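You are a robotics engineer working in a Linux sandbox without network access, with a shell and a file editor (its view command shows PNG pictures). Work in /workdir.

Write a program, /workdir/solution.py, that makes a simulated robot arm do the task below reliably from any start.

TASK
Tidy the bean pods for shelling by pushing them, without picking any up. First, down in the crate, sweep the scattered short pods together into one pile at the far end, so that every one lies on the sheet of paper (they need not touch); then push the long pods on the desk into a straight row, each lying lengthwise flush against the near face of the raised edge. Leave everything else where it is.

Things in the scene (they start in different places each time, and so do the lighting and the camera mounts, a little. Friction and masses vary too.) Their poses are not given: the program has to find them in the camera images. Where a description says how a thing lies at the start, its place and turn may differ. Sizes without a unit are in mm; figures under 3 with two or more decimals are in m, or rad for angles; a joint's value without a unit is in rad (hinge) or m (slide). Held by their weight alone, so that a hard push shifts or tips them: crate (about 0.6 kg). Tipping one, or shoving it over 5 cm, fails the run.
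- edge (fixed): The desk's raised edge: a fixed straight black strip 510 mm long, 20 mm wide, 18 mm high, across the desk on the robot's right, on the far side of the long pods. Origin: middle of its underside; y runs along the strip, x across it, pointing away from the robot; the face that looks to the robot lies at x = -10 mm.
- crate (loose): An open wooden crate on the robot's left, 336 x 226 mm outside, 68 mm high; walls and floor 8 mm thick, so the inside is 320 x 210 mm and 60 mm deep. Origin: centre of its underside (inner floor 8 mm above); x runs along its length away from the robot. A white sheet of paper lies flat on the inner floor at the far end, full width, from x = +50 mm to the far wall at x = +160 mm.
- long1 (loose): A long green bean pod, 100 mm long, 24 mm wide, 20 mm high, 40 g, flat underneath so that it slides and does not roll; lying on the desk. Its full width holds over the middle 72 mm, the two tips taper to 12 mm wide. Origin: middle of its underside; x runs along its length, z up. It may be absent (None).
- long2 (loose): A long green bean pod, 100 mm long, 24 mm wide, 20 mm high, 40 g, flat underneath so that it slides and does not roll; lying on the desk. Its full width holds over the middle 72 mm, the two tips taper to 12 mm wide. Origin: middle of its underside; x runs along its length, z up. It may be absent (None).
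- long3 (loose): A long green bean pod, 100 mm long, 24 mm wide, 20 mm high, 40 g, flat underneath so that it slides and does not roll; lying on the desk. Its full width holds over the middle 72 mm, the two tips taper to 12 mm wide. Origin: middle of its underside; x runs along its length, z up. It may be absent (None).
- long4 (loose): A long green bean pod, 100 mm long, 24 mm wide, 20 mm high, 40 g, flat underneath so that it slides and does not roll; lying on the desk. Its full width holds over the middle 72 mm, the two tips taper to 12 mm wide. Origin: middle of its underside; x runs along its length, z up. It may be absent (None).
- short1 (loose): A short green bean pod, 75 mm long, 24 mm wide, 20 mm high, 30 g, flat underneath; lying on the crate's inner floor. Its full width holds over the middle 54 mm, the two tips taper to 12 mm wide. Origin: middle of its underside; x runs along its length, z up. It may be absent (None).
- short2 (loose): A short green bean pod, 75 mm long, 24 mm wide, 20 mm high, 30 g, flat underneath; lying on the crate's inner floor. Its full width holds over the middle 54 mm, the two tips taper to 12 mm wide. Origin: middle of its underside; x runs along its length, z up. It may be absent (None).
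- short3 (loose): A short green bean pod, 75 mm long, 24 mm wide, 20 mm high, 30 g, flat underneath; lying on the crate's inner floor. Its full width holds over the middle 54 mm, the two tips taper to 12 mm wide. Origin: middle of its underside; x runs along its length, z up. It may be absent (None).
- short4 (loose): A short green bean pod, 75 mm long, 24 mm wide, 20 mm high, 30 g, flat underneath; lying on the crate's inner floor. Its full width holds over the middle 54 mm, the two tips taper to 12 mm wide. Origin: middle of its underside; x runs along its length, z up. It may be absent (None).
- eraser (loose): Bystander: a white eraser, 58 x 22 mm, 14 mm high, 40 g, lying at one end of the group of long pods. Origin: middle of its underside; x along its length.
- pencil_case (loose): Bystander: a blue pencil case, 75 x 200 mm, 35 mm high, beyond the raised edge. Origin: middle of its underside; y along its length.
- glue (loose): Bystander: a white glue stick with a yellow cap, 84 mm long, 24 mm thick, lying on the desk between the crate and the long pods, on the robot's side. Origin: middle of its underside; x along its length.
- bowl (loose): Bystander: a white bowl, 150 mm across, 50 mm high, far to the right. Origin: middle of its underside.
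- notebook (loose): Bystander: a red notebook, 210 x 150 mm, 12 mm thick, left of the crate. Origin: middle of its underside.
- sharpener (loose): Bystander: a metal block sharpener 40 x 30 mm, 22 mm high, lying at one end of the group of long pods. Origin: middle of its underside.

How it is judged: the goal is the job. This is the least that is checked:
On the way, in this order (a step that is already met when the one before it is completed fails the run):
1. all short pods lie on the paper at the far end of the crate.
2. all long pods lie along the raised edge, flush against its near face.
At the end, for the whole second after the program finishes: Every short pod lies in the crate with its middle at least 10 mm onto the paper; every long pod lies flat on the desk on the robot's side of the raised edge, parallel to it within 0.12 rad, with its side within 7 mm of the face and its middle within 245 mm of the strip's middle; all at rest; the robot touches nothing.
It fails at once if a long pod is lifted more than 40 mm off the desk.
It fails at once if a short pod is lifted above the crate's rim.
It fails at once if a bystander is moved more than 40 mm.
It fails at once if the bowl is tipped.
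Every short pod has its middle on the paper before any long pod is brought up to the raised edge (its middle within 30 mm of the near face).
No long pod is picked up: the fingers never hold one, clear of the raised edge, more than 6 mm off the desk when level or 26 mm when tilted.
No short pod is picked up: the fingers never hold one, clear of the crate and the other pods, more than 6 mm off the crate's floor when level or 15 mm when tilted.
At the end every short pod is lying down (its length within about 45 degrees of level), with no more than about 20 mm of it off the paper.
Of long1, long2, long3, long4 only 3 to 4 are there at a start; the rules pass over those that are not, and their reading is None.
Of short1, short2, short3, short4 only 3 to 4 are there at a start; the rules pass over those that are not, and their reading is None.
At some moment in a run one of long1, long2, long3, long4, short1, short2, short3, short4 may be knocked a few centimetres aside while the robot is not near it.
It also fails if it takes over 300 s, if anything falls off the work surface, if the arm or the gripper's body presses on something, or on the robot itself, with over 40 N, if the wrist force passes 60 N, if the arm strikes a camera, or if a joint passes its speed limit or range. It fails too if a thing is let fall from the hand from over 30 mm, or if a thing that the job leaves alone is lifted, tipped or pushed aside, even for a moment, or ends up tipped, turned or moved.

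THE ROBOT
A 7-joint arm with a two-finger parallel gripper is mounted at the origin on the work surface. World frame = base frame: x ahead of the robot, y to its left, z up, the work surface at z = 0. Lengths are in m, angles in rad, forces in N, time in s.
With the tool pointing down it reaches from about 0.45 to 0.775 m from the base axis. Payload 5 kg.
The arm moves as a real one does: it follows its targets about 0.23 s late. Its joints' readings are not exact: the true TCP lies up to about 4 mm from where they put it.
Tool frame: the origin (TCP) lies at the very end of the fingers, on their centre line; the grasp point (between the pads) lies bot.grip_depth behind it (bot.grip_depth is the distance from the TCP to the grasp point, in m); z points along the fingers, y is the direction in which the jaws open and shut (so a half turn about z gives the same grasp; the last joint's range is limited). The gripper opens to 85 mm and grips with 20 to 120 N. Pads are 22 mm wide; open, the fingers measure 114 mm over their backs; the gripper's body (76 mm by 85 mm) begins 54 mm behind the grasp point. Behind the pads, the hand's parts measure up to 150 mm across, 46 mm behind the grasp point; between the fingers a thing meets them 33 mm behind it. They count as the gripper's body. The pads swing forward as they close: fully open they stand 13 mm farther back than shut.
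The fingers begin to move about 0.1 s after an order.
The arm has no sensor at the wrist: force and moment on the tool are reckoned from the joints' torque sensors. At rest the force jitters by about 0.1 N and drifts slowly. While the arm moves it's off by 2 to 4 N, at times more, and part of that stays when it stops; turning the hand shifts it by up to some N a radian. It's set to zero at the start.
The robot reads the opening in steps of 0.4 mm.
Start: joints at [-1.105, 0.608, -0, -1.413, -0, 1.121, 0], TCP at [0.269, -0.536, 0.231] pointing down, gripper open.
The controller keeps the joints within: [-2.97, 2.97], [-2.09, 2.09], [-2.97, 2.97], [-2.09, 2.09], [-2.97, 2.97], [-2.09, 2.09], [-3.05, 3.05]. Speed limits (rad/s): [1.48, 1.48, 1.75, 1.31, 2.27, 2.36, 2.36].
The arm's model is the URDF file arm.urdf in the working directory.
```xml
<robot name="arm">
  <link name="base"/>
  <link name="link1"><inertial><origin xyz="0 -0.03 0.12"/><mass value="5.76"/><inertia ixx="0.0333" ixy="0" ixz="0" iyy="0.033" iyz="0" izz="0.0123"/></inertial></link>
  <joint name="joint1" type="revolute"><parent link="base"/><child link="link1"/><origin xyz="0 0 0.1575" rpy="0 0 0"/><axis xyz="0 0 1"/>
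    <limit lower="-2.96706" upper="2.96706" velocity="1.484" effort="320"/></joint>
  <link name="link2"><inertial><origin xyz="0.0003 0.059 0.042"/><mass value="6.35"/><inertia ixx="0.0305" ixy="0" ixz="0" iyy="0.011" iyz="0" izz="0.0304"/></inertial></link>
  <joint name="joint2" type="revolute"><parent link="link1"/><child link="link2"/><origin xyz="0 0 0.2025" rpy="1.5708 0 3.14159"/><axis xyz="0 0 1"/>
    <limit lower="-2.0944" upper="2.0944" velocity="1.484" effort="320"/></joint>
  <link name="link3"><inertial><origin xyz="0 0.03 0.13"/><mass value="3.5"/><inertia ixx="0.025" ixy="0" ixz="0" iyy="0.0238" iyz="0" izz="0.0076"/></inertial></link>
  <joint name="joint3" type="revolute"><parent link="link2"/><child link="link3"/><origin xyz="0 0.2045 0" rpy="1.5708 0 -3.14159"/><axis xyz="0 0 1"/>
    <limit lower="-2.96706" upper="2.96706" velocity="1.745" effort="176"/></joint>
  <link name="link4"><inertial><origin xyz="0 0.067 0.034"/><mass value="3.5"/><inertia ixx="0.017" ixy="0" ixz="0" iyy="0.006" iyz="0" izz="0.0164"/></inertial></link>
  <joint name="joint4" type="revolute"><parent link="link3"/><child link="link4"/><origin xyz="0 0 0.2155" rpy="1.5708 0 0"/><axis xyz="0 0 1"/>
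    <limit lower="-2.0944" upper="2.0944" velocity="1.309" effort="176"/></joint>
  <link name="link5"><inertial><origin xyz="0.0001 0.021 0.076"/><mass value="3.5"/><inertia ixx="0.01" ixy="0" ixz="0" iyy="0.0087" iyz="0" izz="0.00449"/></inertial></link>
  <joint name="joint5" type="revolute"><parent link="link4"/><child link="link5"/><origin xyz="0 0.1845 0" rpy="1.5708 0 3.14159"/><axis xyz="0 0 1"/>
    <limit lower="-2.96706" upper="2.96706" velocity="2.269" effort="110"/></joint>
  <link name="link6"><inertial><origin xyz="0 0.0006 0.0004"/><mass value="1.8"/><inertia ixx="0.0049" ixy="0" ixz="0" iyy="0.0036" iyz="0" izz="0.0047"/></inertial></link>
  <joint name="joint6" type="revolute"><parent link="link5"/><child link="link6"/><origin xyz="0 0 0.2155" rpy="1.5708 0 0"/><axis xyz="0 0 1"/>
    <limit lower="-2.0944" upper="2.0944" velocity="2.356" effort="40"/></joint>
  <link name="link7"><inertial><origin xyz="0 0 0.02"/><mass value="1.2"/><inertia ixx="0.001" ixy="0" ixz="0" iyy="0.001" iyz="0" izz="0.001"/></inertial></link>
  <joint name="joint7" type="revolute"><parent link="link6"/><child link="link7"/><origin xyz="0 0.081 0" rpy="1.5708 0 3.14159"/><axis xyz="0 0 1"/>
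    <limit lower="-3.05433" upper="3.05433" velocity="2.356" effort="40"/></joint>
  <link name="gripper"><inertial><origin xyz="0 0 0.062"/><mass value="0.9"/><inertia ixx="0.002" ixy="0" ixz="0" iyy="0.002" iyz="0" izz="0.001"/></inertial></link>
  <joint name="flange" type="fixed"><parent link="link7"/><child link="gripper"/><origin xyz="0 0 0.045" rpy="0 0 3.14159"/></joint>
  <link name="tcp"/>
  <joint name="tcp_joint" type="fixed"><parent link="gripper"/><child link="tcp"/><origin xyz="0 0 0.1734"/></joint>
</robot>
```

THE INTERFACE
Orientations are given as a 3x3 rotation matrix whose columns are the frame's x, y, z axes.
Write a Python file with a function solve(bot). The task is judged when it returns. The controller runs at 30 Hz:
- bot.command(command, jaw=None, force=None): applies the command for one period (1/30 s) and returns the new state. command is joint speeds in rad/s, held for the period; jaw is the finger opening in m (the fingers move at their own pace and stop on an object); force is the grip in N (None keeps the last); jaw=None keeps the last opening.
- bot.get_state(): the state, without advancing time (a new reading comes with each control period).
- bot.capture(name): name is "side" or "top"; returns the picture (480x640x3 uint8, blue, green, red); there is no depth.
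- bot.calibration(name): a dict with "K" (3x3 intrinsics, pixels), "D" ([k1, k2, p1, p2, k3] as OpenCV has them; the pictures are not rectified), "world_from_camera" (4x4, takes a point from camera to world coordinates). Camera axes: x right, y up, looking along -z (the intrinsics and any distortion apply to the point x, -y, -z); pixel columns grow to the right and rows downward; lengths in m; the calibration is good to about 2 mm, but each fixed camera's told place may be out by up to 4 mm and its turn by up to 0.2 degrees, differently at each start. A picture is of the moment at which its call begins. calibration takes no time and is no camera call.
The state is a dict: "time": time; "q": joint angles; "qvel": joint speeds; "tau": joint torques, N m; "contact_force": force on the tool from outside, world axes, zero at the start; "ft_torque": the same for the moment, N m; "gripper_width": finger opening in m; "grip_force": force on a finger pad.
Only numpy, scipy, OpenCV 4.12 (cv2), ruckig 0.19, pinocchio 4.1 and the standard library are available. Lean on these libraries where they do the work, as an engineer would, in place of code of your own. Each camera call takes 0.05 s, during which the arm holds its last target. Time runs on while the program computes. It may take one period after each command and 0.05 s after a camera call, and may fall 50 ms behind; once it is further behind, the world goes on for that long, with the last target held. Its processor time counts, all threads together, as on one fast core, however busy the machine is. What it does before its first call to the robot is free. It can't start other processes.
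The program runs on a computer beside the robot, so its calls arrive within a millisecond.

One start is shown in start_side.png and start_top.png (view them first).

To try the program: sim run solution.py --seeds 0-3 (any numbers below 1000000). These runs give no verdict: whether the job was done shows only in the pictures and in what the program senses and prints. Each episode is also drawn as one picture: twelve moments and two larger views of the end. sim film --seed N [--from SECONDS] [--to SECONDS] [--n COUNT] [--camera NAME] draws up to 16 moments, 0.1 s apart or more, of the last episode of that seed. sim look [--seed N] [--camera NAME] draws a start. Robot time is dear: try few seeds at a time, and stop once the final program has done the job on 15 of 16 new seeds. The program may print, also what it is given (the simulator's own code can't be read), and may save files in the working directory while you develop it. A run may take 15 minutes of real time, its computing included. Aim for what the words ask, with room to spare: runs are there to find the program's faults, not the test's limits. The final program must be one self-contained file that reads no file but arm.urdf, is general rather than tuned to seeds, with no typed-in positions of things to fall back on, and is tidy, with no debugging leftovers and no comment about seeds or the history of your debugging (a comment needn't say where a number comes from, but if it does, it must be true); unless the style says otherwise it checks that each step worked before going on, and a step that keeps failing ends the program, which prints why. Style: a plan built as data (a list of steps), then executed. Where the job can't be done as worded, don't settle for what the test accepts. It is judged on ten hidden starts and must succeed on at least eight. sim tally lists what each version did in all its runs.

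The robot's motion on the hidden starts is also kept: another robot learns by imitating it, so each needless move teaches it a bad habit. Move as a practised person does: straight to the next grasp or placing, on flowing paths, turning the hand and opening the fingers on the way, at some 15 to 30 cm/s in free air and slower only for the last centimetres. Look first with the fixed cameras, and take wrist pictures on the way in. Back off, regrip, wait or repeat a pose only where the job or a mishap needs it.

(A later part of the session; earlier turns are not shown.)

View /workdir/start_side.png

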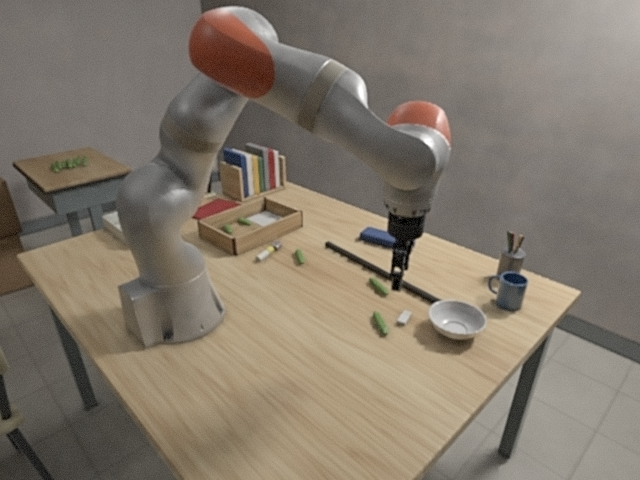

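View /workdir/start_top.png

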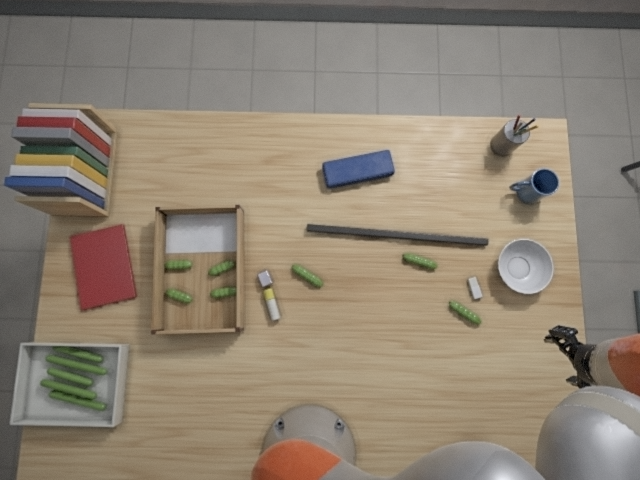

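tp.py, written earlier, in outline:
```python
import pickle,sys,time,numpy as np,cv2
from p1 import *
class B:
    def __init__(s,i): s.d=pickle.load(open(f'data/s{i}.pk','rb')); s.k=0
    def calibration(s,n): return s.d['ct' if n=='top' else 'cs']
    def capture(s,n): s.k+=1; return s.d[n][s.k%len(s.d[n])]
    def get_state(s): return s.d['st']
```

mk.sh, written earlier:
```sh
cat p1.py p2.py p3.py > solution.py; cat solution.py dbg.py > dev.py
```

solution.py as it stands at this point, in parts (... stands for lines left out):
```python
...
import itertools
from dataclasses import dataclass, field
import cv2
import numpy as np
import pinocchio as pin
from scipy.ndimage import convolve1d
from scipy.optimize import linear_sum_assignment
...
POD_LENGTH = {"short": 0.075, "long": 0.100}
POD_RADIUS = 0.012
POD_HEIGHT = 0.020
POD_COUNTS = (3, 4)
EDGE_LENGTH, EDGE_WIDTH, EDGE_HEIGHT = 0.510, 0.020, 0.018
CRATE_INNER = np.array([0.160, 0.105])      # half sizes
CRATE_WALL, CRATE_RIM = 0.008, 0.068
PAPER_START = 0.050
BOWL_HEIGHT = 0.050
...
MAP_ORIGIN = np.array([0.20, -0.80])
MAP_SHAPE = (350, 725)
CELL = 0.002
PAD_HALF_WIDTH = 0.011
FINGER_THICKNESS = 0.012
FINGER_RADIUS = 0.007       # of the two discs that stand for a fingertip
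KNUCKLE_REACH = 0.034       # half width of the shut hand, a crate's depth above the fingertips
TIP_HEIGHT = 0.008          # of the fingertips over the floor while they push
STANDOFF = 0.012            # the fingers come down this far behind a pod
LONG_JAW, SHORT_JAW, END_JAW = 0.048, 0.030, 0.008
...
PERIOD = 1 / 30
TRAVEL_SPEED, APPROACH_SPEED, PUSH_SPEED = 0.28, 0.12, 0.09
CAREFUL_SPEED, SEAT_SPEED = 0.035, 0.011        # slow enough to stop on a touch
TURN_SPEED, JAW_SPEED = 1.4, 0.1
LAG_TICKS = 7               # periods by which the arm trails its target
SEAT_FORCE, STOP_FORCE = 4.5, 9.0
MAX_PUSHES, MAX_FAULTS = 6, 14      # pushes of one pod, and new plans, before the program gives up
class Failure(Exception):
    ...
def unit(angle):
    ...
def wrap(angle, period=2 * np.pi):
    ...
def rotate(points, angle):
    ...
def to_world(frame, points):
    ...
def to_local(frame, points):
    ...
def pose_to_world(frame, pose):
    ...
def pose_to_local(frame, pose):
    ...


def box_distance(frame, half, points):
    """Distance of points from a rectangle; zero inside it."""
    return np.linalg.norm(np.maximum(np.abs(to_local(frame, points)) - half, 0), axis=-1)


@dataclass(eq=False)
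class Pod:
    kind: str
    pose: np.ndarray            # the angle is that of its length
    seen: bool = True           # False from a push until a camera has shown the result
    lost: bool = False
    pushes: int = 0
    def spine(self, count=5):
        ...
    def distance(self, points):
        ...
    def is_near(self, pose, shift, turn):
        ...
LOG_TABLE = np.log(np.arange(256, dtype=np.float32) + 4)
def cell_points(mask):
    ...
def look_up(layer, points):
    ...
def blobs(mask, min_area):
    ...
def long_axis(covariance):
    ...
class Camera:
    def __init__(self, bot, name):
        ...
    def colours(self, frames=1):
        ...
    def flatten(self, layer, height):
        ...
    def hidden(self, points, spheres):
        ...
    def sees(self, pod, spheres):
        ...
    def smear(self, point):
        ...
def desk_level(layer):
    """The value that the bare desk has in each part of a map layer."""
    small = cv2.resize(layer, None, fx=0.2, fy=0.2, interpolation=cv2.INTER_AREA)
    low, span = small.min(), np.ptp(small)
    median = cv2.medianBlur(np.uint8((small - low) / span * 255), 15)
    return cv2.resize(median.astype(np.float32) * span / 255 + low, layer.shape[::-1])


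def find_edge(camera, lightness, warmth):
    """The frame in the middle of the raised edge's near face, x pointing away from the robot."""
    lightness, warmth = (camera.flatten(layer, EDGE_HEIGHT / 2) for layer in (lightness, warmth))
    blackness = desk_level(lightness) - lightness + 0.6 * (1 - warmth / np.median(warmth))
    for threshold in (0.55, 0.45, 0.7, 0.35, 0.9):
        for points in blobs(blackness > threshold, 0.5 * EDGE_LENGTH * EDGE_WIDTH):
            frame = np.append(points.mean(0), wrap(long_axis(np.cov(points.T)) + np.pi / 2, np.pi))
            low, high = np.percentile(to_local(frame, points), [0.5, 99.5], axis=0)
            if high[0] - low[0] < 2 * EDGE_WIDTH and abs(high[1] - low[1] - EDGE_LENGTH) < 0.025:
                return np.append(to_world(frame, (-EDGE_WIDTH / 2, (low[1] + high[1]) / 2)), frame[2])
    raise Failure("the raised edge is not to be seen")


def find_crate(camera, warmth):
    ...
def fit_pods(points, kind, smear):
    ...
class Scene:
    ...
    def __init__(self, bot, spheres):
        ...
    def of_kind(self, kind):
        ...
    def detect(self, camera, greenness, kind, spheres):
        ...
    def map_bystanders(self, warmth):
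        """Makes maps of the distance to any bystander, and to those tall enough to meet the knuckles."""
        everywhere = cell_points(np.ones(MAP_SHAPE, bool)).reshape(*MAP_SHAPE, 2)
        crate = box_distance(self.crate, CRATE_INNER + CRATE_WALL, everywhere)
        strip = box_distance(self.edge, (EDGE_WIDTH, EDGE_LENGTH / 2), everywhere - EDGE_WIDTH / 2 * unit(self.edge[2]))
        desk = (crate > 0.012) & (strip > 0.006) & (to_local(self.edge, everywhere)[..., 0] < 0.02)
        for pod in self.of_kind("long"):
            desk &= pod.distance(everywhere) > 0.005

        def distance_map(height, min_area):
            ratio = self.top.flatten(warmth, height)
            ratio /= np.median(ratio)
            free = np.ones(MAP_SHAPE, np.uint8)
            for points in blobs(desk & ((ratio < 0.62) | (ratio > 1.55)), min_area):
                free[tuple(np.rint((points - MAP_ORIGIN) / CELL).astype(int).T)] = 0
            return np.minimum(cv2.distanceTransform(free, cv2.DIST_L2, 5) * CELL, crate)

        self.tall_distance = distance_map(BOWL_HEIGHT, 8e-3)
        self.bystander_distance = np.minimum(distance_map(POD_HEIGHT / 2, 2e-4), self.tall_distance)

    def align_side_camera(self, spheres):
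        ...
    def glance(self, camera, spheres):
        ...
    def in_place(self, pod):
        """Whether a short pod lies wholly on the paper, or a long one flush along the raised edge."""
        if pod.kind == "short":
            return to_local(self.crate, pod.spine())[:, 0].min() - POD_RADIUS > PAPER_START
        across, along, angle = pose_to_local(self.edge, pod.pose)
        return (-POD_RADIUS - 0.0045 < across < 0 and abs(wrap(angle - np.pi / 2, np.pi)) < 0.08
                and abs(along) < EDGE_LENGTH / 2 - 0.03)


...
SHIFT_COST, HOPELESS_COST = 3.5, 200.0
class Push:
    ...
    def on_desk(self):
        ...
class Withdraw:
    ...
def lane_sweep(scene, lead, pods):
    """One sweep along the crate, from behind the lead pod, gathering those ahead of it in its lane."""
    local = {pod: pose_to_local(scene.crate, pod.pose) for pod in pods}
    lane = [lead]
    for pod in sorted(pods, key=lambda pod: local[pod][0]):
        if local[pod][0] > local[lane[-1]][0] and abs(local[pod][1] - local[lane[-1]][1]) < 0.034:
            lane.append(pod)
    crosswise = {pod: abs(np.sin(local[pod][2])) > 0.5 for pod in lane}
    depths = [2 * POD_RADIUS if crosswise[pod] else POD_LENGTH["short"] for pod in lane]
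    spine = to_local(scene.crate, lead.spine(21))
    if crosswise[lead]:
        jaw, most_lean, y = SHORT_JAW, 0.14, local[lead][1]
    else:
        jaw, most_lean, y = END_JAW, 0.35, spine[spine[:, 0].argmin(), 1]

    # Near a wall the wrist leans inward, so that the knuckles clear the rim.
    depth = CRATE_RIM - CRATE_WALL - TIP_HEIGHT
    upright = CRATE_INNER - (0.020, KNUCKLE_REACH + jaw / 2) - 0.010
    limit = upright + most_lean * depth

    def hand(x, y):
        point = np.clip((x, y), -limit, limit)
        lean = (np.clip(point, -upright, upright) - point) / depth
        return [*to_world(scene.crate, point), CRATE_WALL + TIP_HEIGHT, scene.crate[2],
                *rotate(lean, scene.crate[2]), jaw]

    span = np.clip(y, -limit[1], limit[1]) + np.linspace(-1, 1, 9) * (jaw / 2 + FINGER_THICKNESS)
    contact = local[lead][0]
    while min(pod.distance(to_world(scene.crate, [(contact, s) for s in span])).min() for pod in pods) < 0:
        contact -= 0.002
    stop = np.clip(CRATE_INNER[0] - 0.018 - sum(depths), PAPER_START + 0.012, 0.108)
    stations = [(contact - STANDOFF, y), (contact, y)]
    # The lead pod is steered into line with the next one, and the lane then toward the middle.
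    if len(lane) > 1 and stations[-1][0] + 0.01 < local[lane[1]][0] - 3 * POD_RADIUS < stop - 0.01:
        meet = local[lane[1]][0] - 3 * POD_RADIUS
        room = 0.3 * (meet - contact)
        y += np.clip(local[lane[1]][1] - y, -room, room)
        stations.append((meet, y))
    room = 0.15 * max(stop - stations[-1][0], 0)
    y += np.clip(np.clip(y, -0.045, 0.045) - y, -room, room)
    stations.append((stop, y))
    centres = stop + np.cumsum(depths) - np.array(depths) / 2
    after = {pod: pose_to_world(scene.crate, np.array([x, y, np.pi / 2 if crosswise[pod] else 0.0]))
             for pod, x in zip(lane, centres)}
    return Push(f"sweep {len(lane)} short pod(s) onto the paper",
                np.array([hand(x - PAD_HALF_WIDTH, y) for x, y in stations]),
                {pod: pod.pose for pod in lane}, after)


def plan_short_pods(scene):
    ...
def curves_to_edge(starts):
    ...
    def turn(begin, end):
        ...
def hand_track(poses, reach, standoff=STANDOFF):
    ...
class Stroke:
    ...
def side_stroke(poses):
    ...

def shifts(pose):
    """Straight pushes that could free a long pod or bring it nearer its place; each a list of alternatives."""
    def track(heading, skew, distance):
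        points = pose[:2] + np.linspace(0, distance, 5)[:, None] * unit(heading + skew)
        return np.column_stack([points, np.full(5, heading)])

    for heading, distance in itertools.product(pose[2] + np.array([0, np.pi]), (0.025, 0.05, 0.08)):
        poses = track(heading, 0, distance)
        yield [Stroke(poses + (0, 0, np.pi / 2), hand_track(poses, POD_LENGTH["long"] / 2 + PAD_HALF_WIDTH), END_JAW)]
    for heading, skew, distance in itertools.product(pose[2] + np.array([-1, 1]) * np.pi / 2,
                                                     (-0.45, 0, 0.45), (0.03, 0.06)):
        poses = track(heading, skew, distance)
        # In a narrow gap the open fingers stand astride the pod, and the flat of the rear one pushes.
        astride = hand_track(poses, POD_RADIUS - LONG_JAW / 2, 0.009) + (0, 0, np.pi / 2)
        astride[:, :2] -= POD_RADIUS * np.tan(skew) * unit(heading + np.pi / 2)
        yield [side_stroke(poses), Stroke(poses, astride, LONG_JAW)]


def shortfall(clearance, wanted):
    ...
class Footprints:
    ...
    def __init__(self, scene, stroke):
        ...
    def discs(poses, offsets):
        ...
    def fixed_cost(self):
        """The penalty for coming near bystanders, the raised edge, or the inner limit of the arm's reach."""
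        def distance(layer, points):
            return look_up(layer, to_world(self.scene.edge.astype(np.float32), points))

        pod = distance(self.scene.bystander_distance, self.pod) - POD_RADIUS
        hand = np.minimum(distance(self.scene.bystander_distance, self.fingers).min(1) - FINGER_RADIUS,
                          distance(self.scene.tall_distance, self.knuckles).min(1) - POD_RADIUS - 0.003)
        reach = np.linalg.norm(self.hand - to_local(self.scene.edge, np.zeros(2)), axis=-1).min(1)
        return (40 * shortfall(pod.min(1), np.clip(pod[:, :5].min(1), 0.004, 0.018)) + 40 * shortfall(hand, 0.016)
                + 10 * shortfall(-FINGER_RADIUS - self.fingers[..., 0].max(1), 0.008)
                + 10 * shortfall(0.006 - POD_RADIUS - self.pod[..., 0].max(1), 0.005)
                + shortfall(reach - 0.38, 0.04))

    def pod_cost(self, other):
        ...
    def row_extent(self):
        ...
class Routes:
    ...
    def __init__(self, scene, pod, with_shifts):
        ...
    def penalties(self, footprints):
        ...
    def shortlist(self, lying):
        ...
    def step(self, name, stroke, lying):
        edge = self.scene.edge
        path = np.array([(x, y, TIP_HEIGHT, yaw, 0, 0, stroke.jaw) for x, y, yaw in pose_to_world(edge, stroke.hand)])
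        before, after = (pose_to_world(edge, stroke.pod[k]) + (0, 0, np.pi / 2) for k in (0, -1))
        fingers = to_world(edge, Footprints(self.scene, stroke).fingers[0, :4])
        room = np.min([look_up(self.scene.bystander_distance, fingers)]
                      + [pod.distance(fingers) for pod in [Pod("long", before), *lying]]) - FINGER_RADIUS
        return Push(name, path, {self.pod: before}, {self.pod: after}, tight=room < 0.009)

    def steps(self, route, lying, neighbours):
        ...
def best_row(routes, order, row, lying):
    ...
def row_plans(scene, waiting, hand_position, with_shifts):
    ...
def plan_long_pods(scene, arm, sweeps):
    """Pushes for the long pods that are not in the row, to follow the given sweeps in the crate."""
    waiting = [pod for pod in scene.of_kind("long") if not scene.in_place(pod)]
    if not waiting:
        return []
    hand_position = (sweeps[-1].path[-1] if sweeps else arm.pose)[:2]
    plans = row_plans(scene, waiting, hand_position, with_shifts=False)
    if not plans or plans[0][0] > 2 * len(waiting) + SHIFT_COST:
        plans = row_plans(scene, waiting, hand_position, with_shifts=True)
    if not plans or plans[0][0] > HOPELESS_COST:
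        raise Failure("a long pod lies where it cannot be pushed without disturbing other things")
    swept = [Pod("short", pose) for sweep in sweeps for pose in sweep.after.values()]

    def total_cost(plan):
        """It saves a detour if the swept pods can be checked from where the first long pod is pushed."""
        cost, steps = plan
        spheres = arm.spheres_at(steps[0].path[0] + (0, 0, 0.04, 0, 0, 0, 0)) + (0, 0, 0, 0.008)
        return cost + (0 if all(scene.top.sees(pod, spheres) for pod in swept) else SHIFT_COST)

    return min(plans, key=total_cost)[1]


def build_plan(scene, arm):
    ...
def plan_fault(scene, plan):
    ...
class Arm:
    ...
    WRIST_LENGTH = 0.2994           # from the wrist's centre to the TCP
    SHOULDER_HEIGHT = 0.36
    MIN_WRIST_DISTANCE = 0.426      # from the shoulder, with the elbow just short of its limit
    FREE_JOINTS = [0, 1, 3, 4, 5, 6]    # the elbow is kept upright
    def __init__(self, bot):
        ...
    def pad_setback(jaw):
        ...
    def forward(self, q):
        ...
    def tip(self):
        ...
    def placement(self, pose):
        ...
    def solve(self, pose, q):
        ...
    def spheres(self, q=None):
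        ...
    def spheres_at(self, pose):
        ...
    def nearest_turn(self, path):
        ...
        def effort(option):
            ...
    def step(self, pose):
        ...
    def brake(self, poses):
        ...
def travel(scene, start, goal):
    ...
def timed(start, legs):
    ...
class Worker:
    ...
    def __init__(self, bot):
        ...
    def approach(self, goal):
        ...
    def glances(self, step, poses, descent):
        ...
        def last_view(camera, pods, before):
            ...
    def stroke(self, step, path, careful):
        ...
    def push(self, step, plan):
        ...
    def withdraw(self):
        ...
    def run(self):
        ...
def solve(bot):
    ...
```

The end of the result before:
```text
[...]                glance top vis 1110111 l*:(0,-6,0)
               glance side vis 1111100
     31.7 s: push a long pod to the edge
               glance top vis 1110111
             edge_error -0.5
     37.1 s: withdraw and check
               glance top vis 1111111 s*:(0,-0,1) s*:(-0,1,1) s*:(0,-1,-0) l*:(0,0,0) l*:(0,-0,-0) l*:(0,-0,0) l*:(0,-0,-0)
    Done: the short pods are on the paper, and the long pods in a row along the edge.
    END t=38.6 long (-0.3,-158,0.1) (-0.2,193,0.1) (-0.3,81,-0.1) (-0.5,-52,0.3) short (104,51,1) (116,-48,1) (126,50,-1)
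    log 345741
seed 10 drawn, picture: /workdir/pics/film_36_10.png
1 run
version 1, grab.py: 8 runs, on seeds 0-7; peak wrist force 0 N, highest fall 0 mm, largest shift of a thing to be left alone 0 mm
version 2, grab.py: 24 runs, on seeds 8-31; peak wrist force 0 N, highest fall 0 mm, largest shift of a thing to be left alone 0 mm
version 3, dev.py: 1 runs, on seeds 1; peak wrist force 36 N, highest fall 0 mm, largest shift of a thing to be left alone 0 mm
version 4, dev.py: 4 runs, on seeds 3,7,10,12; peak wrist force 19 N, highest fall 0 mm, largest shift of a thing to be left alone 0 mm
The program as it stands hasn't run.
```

```bash
cd /workdir; cat > te.py <<'E'
import pickle,glob,numpy as np,cv2,solution as S
from scipy.ndimage import map_coordinates
np.set_printoptions(precision=2,suppress=True,linewidth=220)
o=[]
for f in sorted(glob.glob('logs/*.pk')):
    L=pickle.load(open(f,'rb')); ims=[x for x in L['img']]
    class B:
        k=0
        def calibration(s,n): return L['ct' if n=='top' else 'cs']
        def capture(s,n): s.k+=1; return ims[s.k-1][2]
    b=B(); s=S.Scene(b,np.array([[0,0,.36,.1]])); b.k=0; l,w,g=s.top.colours(2); b.k=len(ims)-1; ps,_=s.detect(s.top,s.top.colours()[2],'long',np.array([[0,0,.36,.1]]))
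    gap=[-S.to_local(s.edge,p[:2])[0]*1e3-12 for p in ps]; print(f,np.array(gap),np.array([S.to_local(s.edge,p[:2])[1] for p in ps]))
    face=-np.mean(gap)/1e3
    U,V=np.meshgrid(face+np.arange(-.016,.0361,.002),np.linspace(-.23,.23,100),indexing='ij')
    P=(S.to_world(s.edge,np.stack([U,V],-1))-S.MAP_ORIGIN)/S.CELL
    if 0:
      for x in (l,w): print('  ',map_coordinates(s.top.flatten(x,.009),[P[...,0],P[...,1]],order=1).mean(1))
E
sed -i 's/if 0:/if 1:/' te.py; python te.py; sed -i 's/if 1:/if 0:/' te.py
```

```text
logs/307424.pk [-5.19 -5.59 -5.49 -5.82] [-0.19 -0.05  0.08  0.19]
   [4.75 4.67 4.6  4.53 4.43 4.29 4.13 4.02 4.03 4.12 4.21 4.27 4.28 4.27 4.28 4.33 4.48 4.68 4.87 4.98 5.03 5.04 5.04 5.03 5.03 5.04 5.05]
   [0.33 0.34 0.33 0.32 0.31 0.31 0.29 0.25 0.19 0.12 0.07 0.04 0.04 0.06 0.1  0.14 0.18 0.2  0.22 0.23 0.25 0.28 0.29 0.31 0.32 0.32 0.32]
logs/310125.pk [-0.27 -0.8  -0.62] [-0.08  0.09  0.21]
   [4.96 4.94 4.92 4.91 4.89 4.83 4.69 4.52 4.37 4.3  4.3  4.31 4.32 4.31 4.28 4.26 4.26 4.33 4.44 4.57 4.71 4.85 4.95 5.02 5.06 5.08 5.09]
   [0.36 0.36 0.35 0.33 0.3  0.28 0.27 0.25 0.22 0.17 0.11 0.07 0.05 0.05 0.08 0.12 0.18 0.23 0.27 0.29 0.3  0.3  0.29 0.29 0.29 0.29 0.29]
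logs/329728.pk [-2.48 -2.89 -2.76 -2.42] [-0.19 -0.08  0.04  0.16]
   [5.   4.98 4.96 4.93 4.86 4.72 4.52 4.31 4.17 4.14 4.17 4.2  4.21 4.19 4.17 4.22 4.38 4.63 4.86 5.   5.05 5.06 5.05 5.04 5.04 5.05 5.07]
   [0.31 0.31 0.3  0.29 0.29 0.29 0.29 0.29 0.26 0.19 0.13 0.08 0.07 0.08 0.12 0.16 0.2  0.21 0.21 0.22 0.24 0.26 0.28 0.29 0.3  0.3  0.29]
logs/333063.pk [-4.05 -4.53 -4.47] [ 0.19 -0.06 -0.19]
   [4.9  4.81 4.73 4.65 4.58 4.49 4.35 4.22 4.15 4.16 4.19 4.22 4.22 4.21 4.2  4.26 4.43 4.66 4.85 4.96 5.   5.01 5.02 5.03 5.05 5.07 5.09]
   [0.3  0.31 0.31 0.31 0.29 0.28 0.26 0.23 0.18 0.12 0.08 0.05 0.05 0.07 0.11 0.16 0.19 0.21 0.22 0.24 0.25 0.27 0.28 0.28 0.28 0.28 0.28]
logs/345741.pk [-0.29 -0.21 -0.27 -0.47] [ 0.08  0.19 -0.16 -0.05]
   [4.88 4.87 4.86 4.85 4.81 4.72 4.56 4.38 4.22 4.13 4.11 4.11 4.1  4.09 4.07 4.05 4.05 4.12 4.24 4.41 4.6  4.77 4.88 4.93 4.94 4.95 4.96]
   [0.3  0.3  0.29 0.27 0.26 0.26 0.26 0.25 0.24 0.2  0.15 0.12 0.1  0.09 0.11 0.14 0.19 0.23 0.26 0.27 0.27 0.26 0.25 0.26 0.27 0.27 0.28]
```

```bash
cd /workdir; cat > ed.py <<'E'
def sub(s,a,b,new):
    i=s.index(a); j=s.index(b,i); return s[:i]+new+s[j:]
def rep(s,a,b):
    assert a in s,a
    return s.replace(a,b)
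E
python - <<'E'
from ed import *
s=open('p1.py').read()
s=rep(s,"""                return np.append(to_world(frame, (-EDGE_WIDTH / 2, (low[1] + high[1]) / 2)), frame[2])
""","""                slope, across = centre_line(warmth, frame)
                middle = to_world(frame, (across - EDGE_WIDTH / 2, (low[1] + high[1]) / 2))
                return np.append(middle, frame[2] - slope)
""")
s=rep(s,"def find_edge(",'''def centre_line(warmth, frame):
    """Slope and offset of the strip from a rough frame. It goes by colour alone, which shadows do not shift."""
    across, along = np.arange(-0.024, 0.0241, 0.001), np.linspace(-0.47, 0.47, 120) * EDGE_LENGTH
    samples = look_up(warmth, to_world(frame, np.stack(np.meshgrid(across, along), -1)))
    profiles = samples.reshape(12, -1, len(across)).mean(1)
    half_way = (profiles.min(1) + np.percentile(profiles, 70, axis=1)) / 2
    dips = np.maximum(half_way[:, None] - profiles, 0)
    return np.polyfit(along.reshape(12, -1).mean(1), dips @ across / dips.sum(1), 1, w=dips.max(1))


def find_edge(''')
s=rep(s,"-POD_RADIUS - 0.0045 < across","-POD_RADIUS - 0.0035 < across")
s=rep(s,"""        strip = box_distance(self.edge, (EDGE_WIDTH, EDGE_LENGTH / 2), everywhere - EDGE_WIDTH / 2 * unit(self.edge[2]))
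        desk = (crate > 0.012) & (strip > 0.006) & (to_local(self.edge, everywhere)[..., 0] < 0.02)
""","""        before_edge = to_local(self.edge, everywhere)
        desk = (crate > 0.012) & (strip_distance(before_edge) > 0.012) & (before_edge[..., 0] < 0.05)
""")
s=rep(s,"@dataclass(eq=False)",'''def strip_distance(points):
    """Distance from the raised edge of points that are given in its frame."""
    return box_distance(np.float32([EDGE_WIDTH / 2, 0, 0]), np.float32([EDGE_WIDTH, EDGE_LENGTH]) / 2, points)


@dataclass(eq=False)''')
open('p1.py','w').write(s)
s=open('p2.py').read()
s=rep(s,"10 * shortfall(-FINGER_RADIUS - self.fingers[..., 0].max(1), 0.008)","60 * shortfall(strip_distance(self.fingers).min(1) - FINGER_RADIUS, 0.009)")
s=rep(s,"(0.025, 0.05, 0.08)","(0.025, 0.04, 0.06, 0.085)")
s=rep(s,"""        fingers = to_world(edge, Footprints(self.scene, stroke).fingers[0, :4])
        room = np.min([look_up(self.scene.bystander_distance, fingers)]
""","""        fingers = to_world(edge, Footprints(self.scene, stroke).fingers[0, :4])
        room = np.min([look_up(self.scene.bystander_distance, fingers), strip_distance(to_local(edge, fingers))]
""")
s=sub(s,"    def hand(x, y):","    centres = stop",'''    off_centre = np.clip(y, -limit[1], limit[1]) - y

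    def hand(x, y):
        point = np.clip((x - PAD_HALF_WIDTH, y + off_centre), -limit, limit)
        lean = (np.clip(point, -upright, upright) - point) / depth
        return [*to_world(scene.crate, point), CRATE_WALL + TIP_HEIGHT, scene.crate[2],
                *rotate(lean, scene.crate[2]), jaw]

    span = y + off_centre + np.linspace(-1, 1, 9) * (jaw / 2 + FINGER_THICKNESS)

    def blocked(x):
        fingers = to_world(scene.crate, list(itertools.product(x - np.array([0, 2 * PAD_HALF_WIDTH]), span)))
        return min(pod.distance(fingers).min() for pod in pods) < 0

    contact = local[lead][0]
    while blocked(contact) or blocked(contact - STANDOFF):
        contact -= 0.002
    stop = np.clip(CRATE_INNER[0] - 0.018 - sum(depths), PAPER_START + 0.012, 0.108)
    stop = max(stop, contact + 0.012)
    stations = [(contact - STANDOFF, y), (contact, y)]
    # The lead pod is steered into line with the next one, and the lane then toward the middle.
    if len(lane) > 1 and contact + 0.01 < (meet := local[lane[1]][0] - 3 * POD_RADIUS) < stop - 0.01:
        room = 0.3 * (meet - contact)
        y += np.clip(local[lane[1]][1] - y, -room, room)
        stations.append((meet, y))
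    room = 0.2 * (stop - stations[-1][0])
    y += np.clip(np.clip(y, -0.043, 0.043) - y, -room, room)
    stations.append((stop, y))
''')
s=rep(s,"""                np.array([hand(x - PAD_HALF_WIDTH, y) for x, y in stations]),
                {pod: pod.pose for pod in lane}, after)""","""                np.array([hand(*station) for station in stations]), {pod: pod.pose for pod in lane}, after,
                tight=contact - STANDOFF - PAD_HALF_WIDTH < -upright[0])""")
s=rep(s,"limit = upright + most_lean * depth\n\n","limit = upright + most_lean * depth\n")
open('p2.py','w').write(s)
E
sh mk.sh; python te.py
cat > fuzz.py <<'E'
import sys,time,copy
exec(open('solution.py').read().replace("    if not plans or plans[0][0] > HOP","    global COST; COST=plans[0][0] if plans else 999\n    if not plans or plans[0][0] > HOP"))
from tp import B
rng=np.random.default_rng(1); sp=np.array([[0,0,.36,.1]]); o=[]; C=[]
def outline(p,q):
    l=POD_LENGTH[p.kind]/2; return to_world(q,[(-l,-.006),(-l*.72,-.012),(l*.72,-.012),(l,-.006),(l,.006),(l*.72,.012),(-l*.72,.012),(-l,.006)])
def draw(s,b,plan,txt):
    im=cv2.resize(s.top.flatten(b.capture('top'),.01),None,fx=2,fy=2)//3+150
    def L(P,c,cl=True): cv2.polylines(im,[np.int32(((np.array(P)-MAP_ORIGIN)/CELL*2+.5)[:,::-1]*16)],cl,c,1,cv2.LINE_AA,4)
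    for p in s.pods: cv2.fillPoly(im,[np.int32(((outline(p,p.pose)-MAP_ORIGIN)/CELL*2+.5)[:,::-1])],(0,140,0))
    for k,st in enumerate(plan[:-1]):
        c=[(255,0,0),(0,0,255),(255,0,255),(0,120,255),(155,155,0),(0,0,0),(255,255,255)][k%7]
        for sg in (-1,1):
            h=st.path[0]; j=h[6]/2
            L(to_world(h[[0,1,3]],[(-.011,sg*j),(.011,sg*j),(.011,sg*(j+.01)),(-.011,sg*(j+.01))]),c)
            L([to_world(h[[0,1,3]],(.011,sg*(j+.005))) for h in st.path],c,False)
        for p,q in st.after.items(): L(outline(p,q),c)
    im=im[::-1,::-1][160:590,180:1200].copy(); cv2.putText(im,txt,(5,25),0,1,(0,0,0),2); return im
kind=sys.argv[1]
for i in range(32):
    b=B(i); s=Scene(b,sp); arm=Arm(b); plan0=build_plan(s,arm); p0=[p.pose for p in s.pods]
    for tr in range(6 if kind=='long' else 12):
        for p,q in zip(s.pods,p0): p.pose=q
        k=rng.integers(2,len(plan0)) if kind=='long' else rng.choice([0,len(plan0)-1])
        for st in plan0[:k]:
            for p,q in st.after.items(): p.pose=q
        for _ in range(100):
            p=rng.choice(s.of_kind(kind)); q=p.pose+np.r_[rng.uniform(.025,.05)*unit(rng.uniform(0,7)),rng.uniform(-.5,.5)]
            S_=Pod(kind,q).spine(9)
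            ok=all(x.distance(S_).min()>.012 for x in s.pods if x is not p)
            if kind=='long': ok=ok and look_up(s.bystander_distance,S_).min()>.02 and to_local(s.edge,S_)[:,0].max()<-.011
            else: ok=ok and (np.abs(to_local(s.crate,S_))<CRATE_INNER-.012).all()
            if ok: p.pose=q; break
        COST=0
        try: plan=build_plan(s,arm)
        except Failure as e: plan=[0]; print(i,e)
        C.append(COST)
        if kind=='long':
            if COST>30: o.append((COST,draw(s,b,plan,'%d c%.0f'%(i,COST))))
        else:
            sw=[x for x in plan if isinstance(x,Push) and not x.on_desk]
            if sw: o.append((rng.random(),draw(s,b,sw+[0],str(i))[:,:400]))
if kind=='long':
    print(np.percentile(C,[50,75,90,95,98,100]),len(o),len(C))
    o=[x[1] for x in sorted(o,key=lambda x:-x[0])][:8]
    while len(o)<8:o.append(o[0]*0)
    cv2.imwrite('a.png',np.vstack([np.hstack(o[2*i:2*i+2]) for i in range(4)]))
else:
    o=[x[1] for x in sorted(o,key=lambda x:-x[0])][:20]
    cv2.imwrite('b.png',np.vstack([np.hstack(o[5*i:5*i+5]) for i in range(4)]))
E
python fuzz.py long & python fuzz.py short; wait
```

View /workdir/a.png

View /workdir/b.png

```text
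logs/307424.pk [-2.79 -2.71 -2.17 -2.12] [-0.19 -0.05  0.08  0.19]
logs/310125.pk [-0.95 -1.37 -1.12] [-0.08  0.09  0.21]
logs/329728.pk [-1.64 -2.04 -1.92 -1.57] [-0.19 -0.08  0.04  0.16]
logs/333063.pk [-2.48 -2.9  -2.8 ] [ 0.19 -0.06 -0.19]
logs/345741.pk [-0.69 -0.56 -0.8  -0.94] [ 0.08  0.19 -0.16 -0.05]
0 a long pod lies where it cannot be pushed without disturbing other things
0 a long pod lies where it cannot be pushed without disturbing other things
[  7.13229966  11.30867865  16.48886143  21.72809308  37.71639357
 999.        ] 6 192
```

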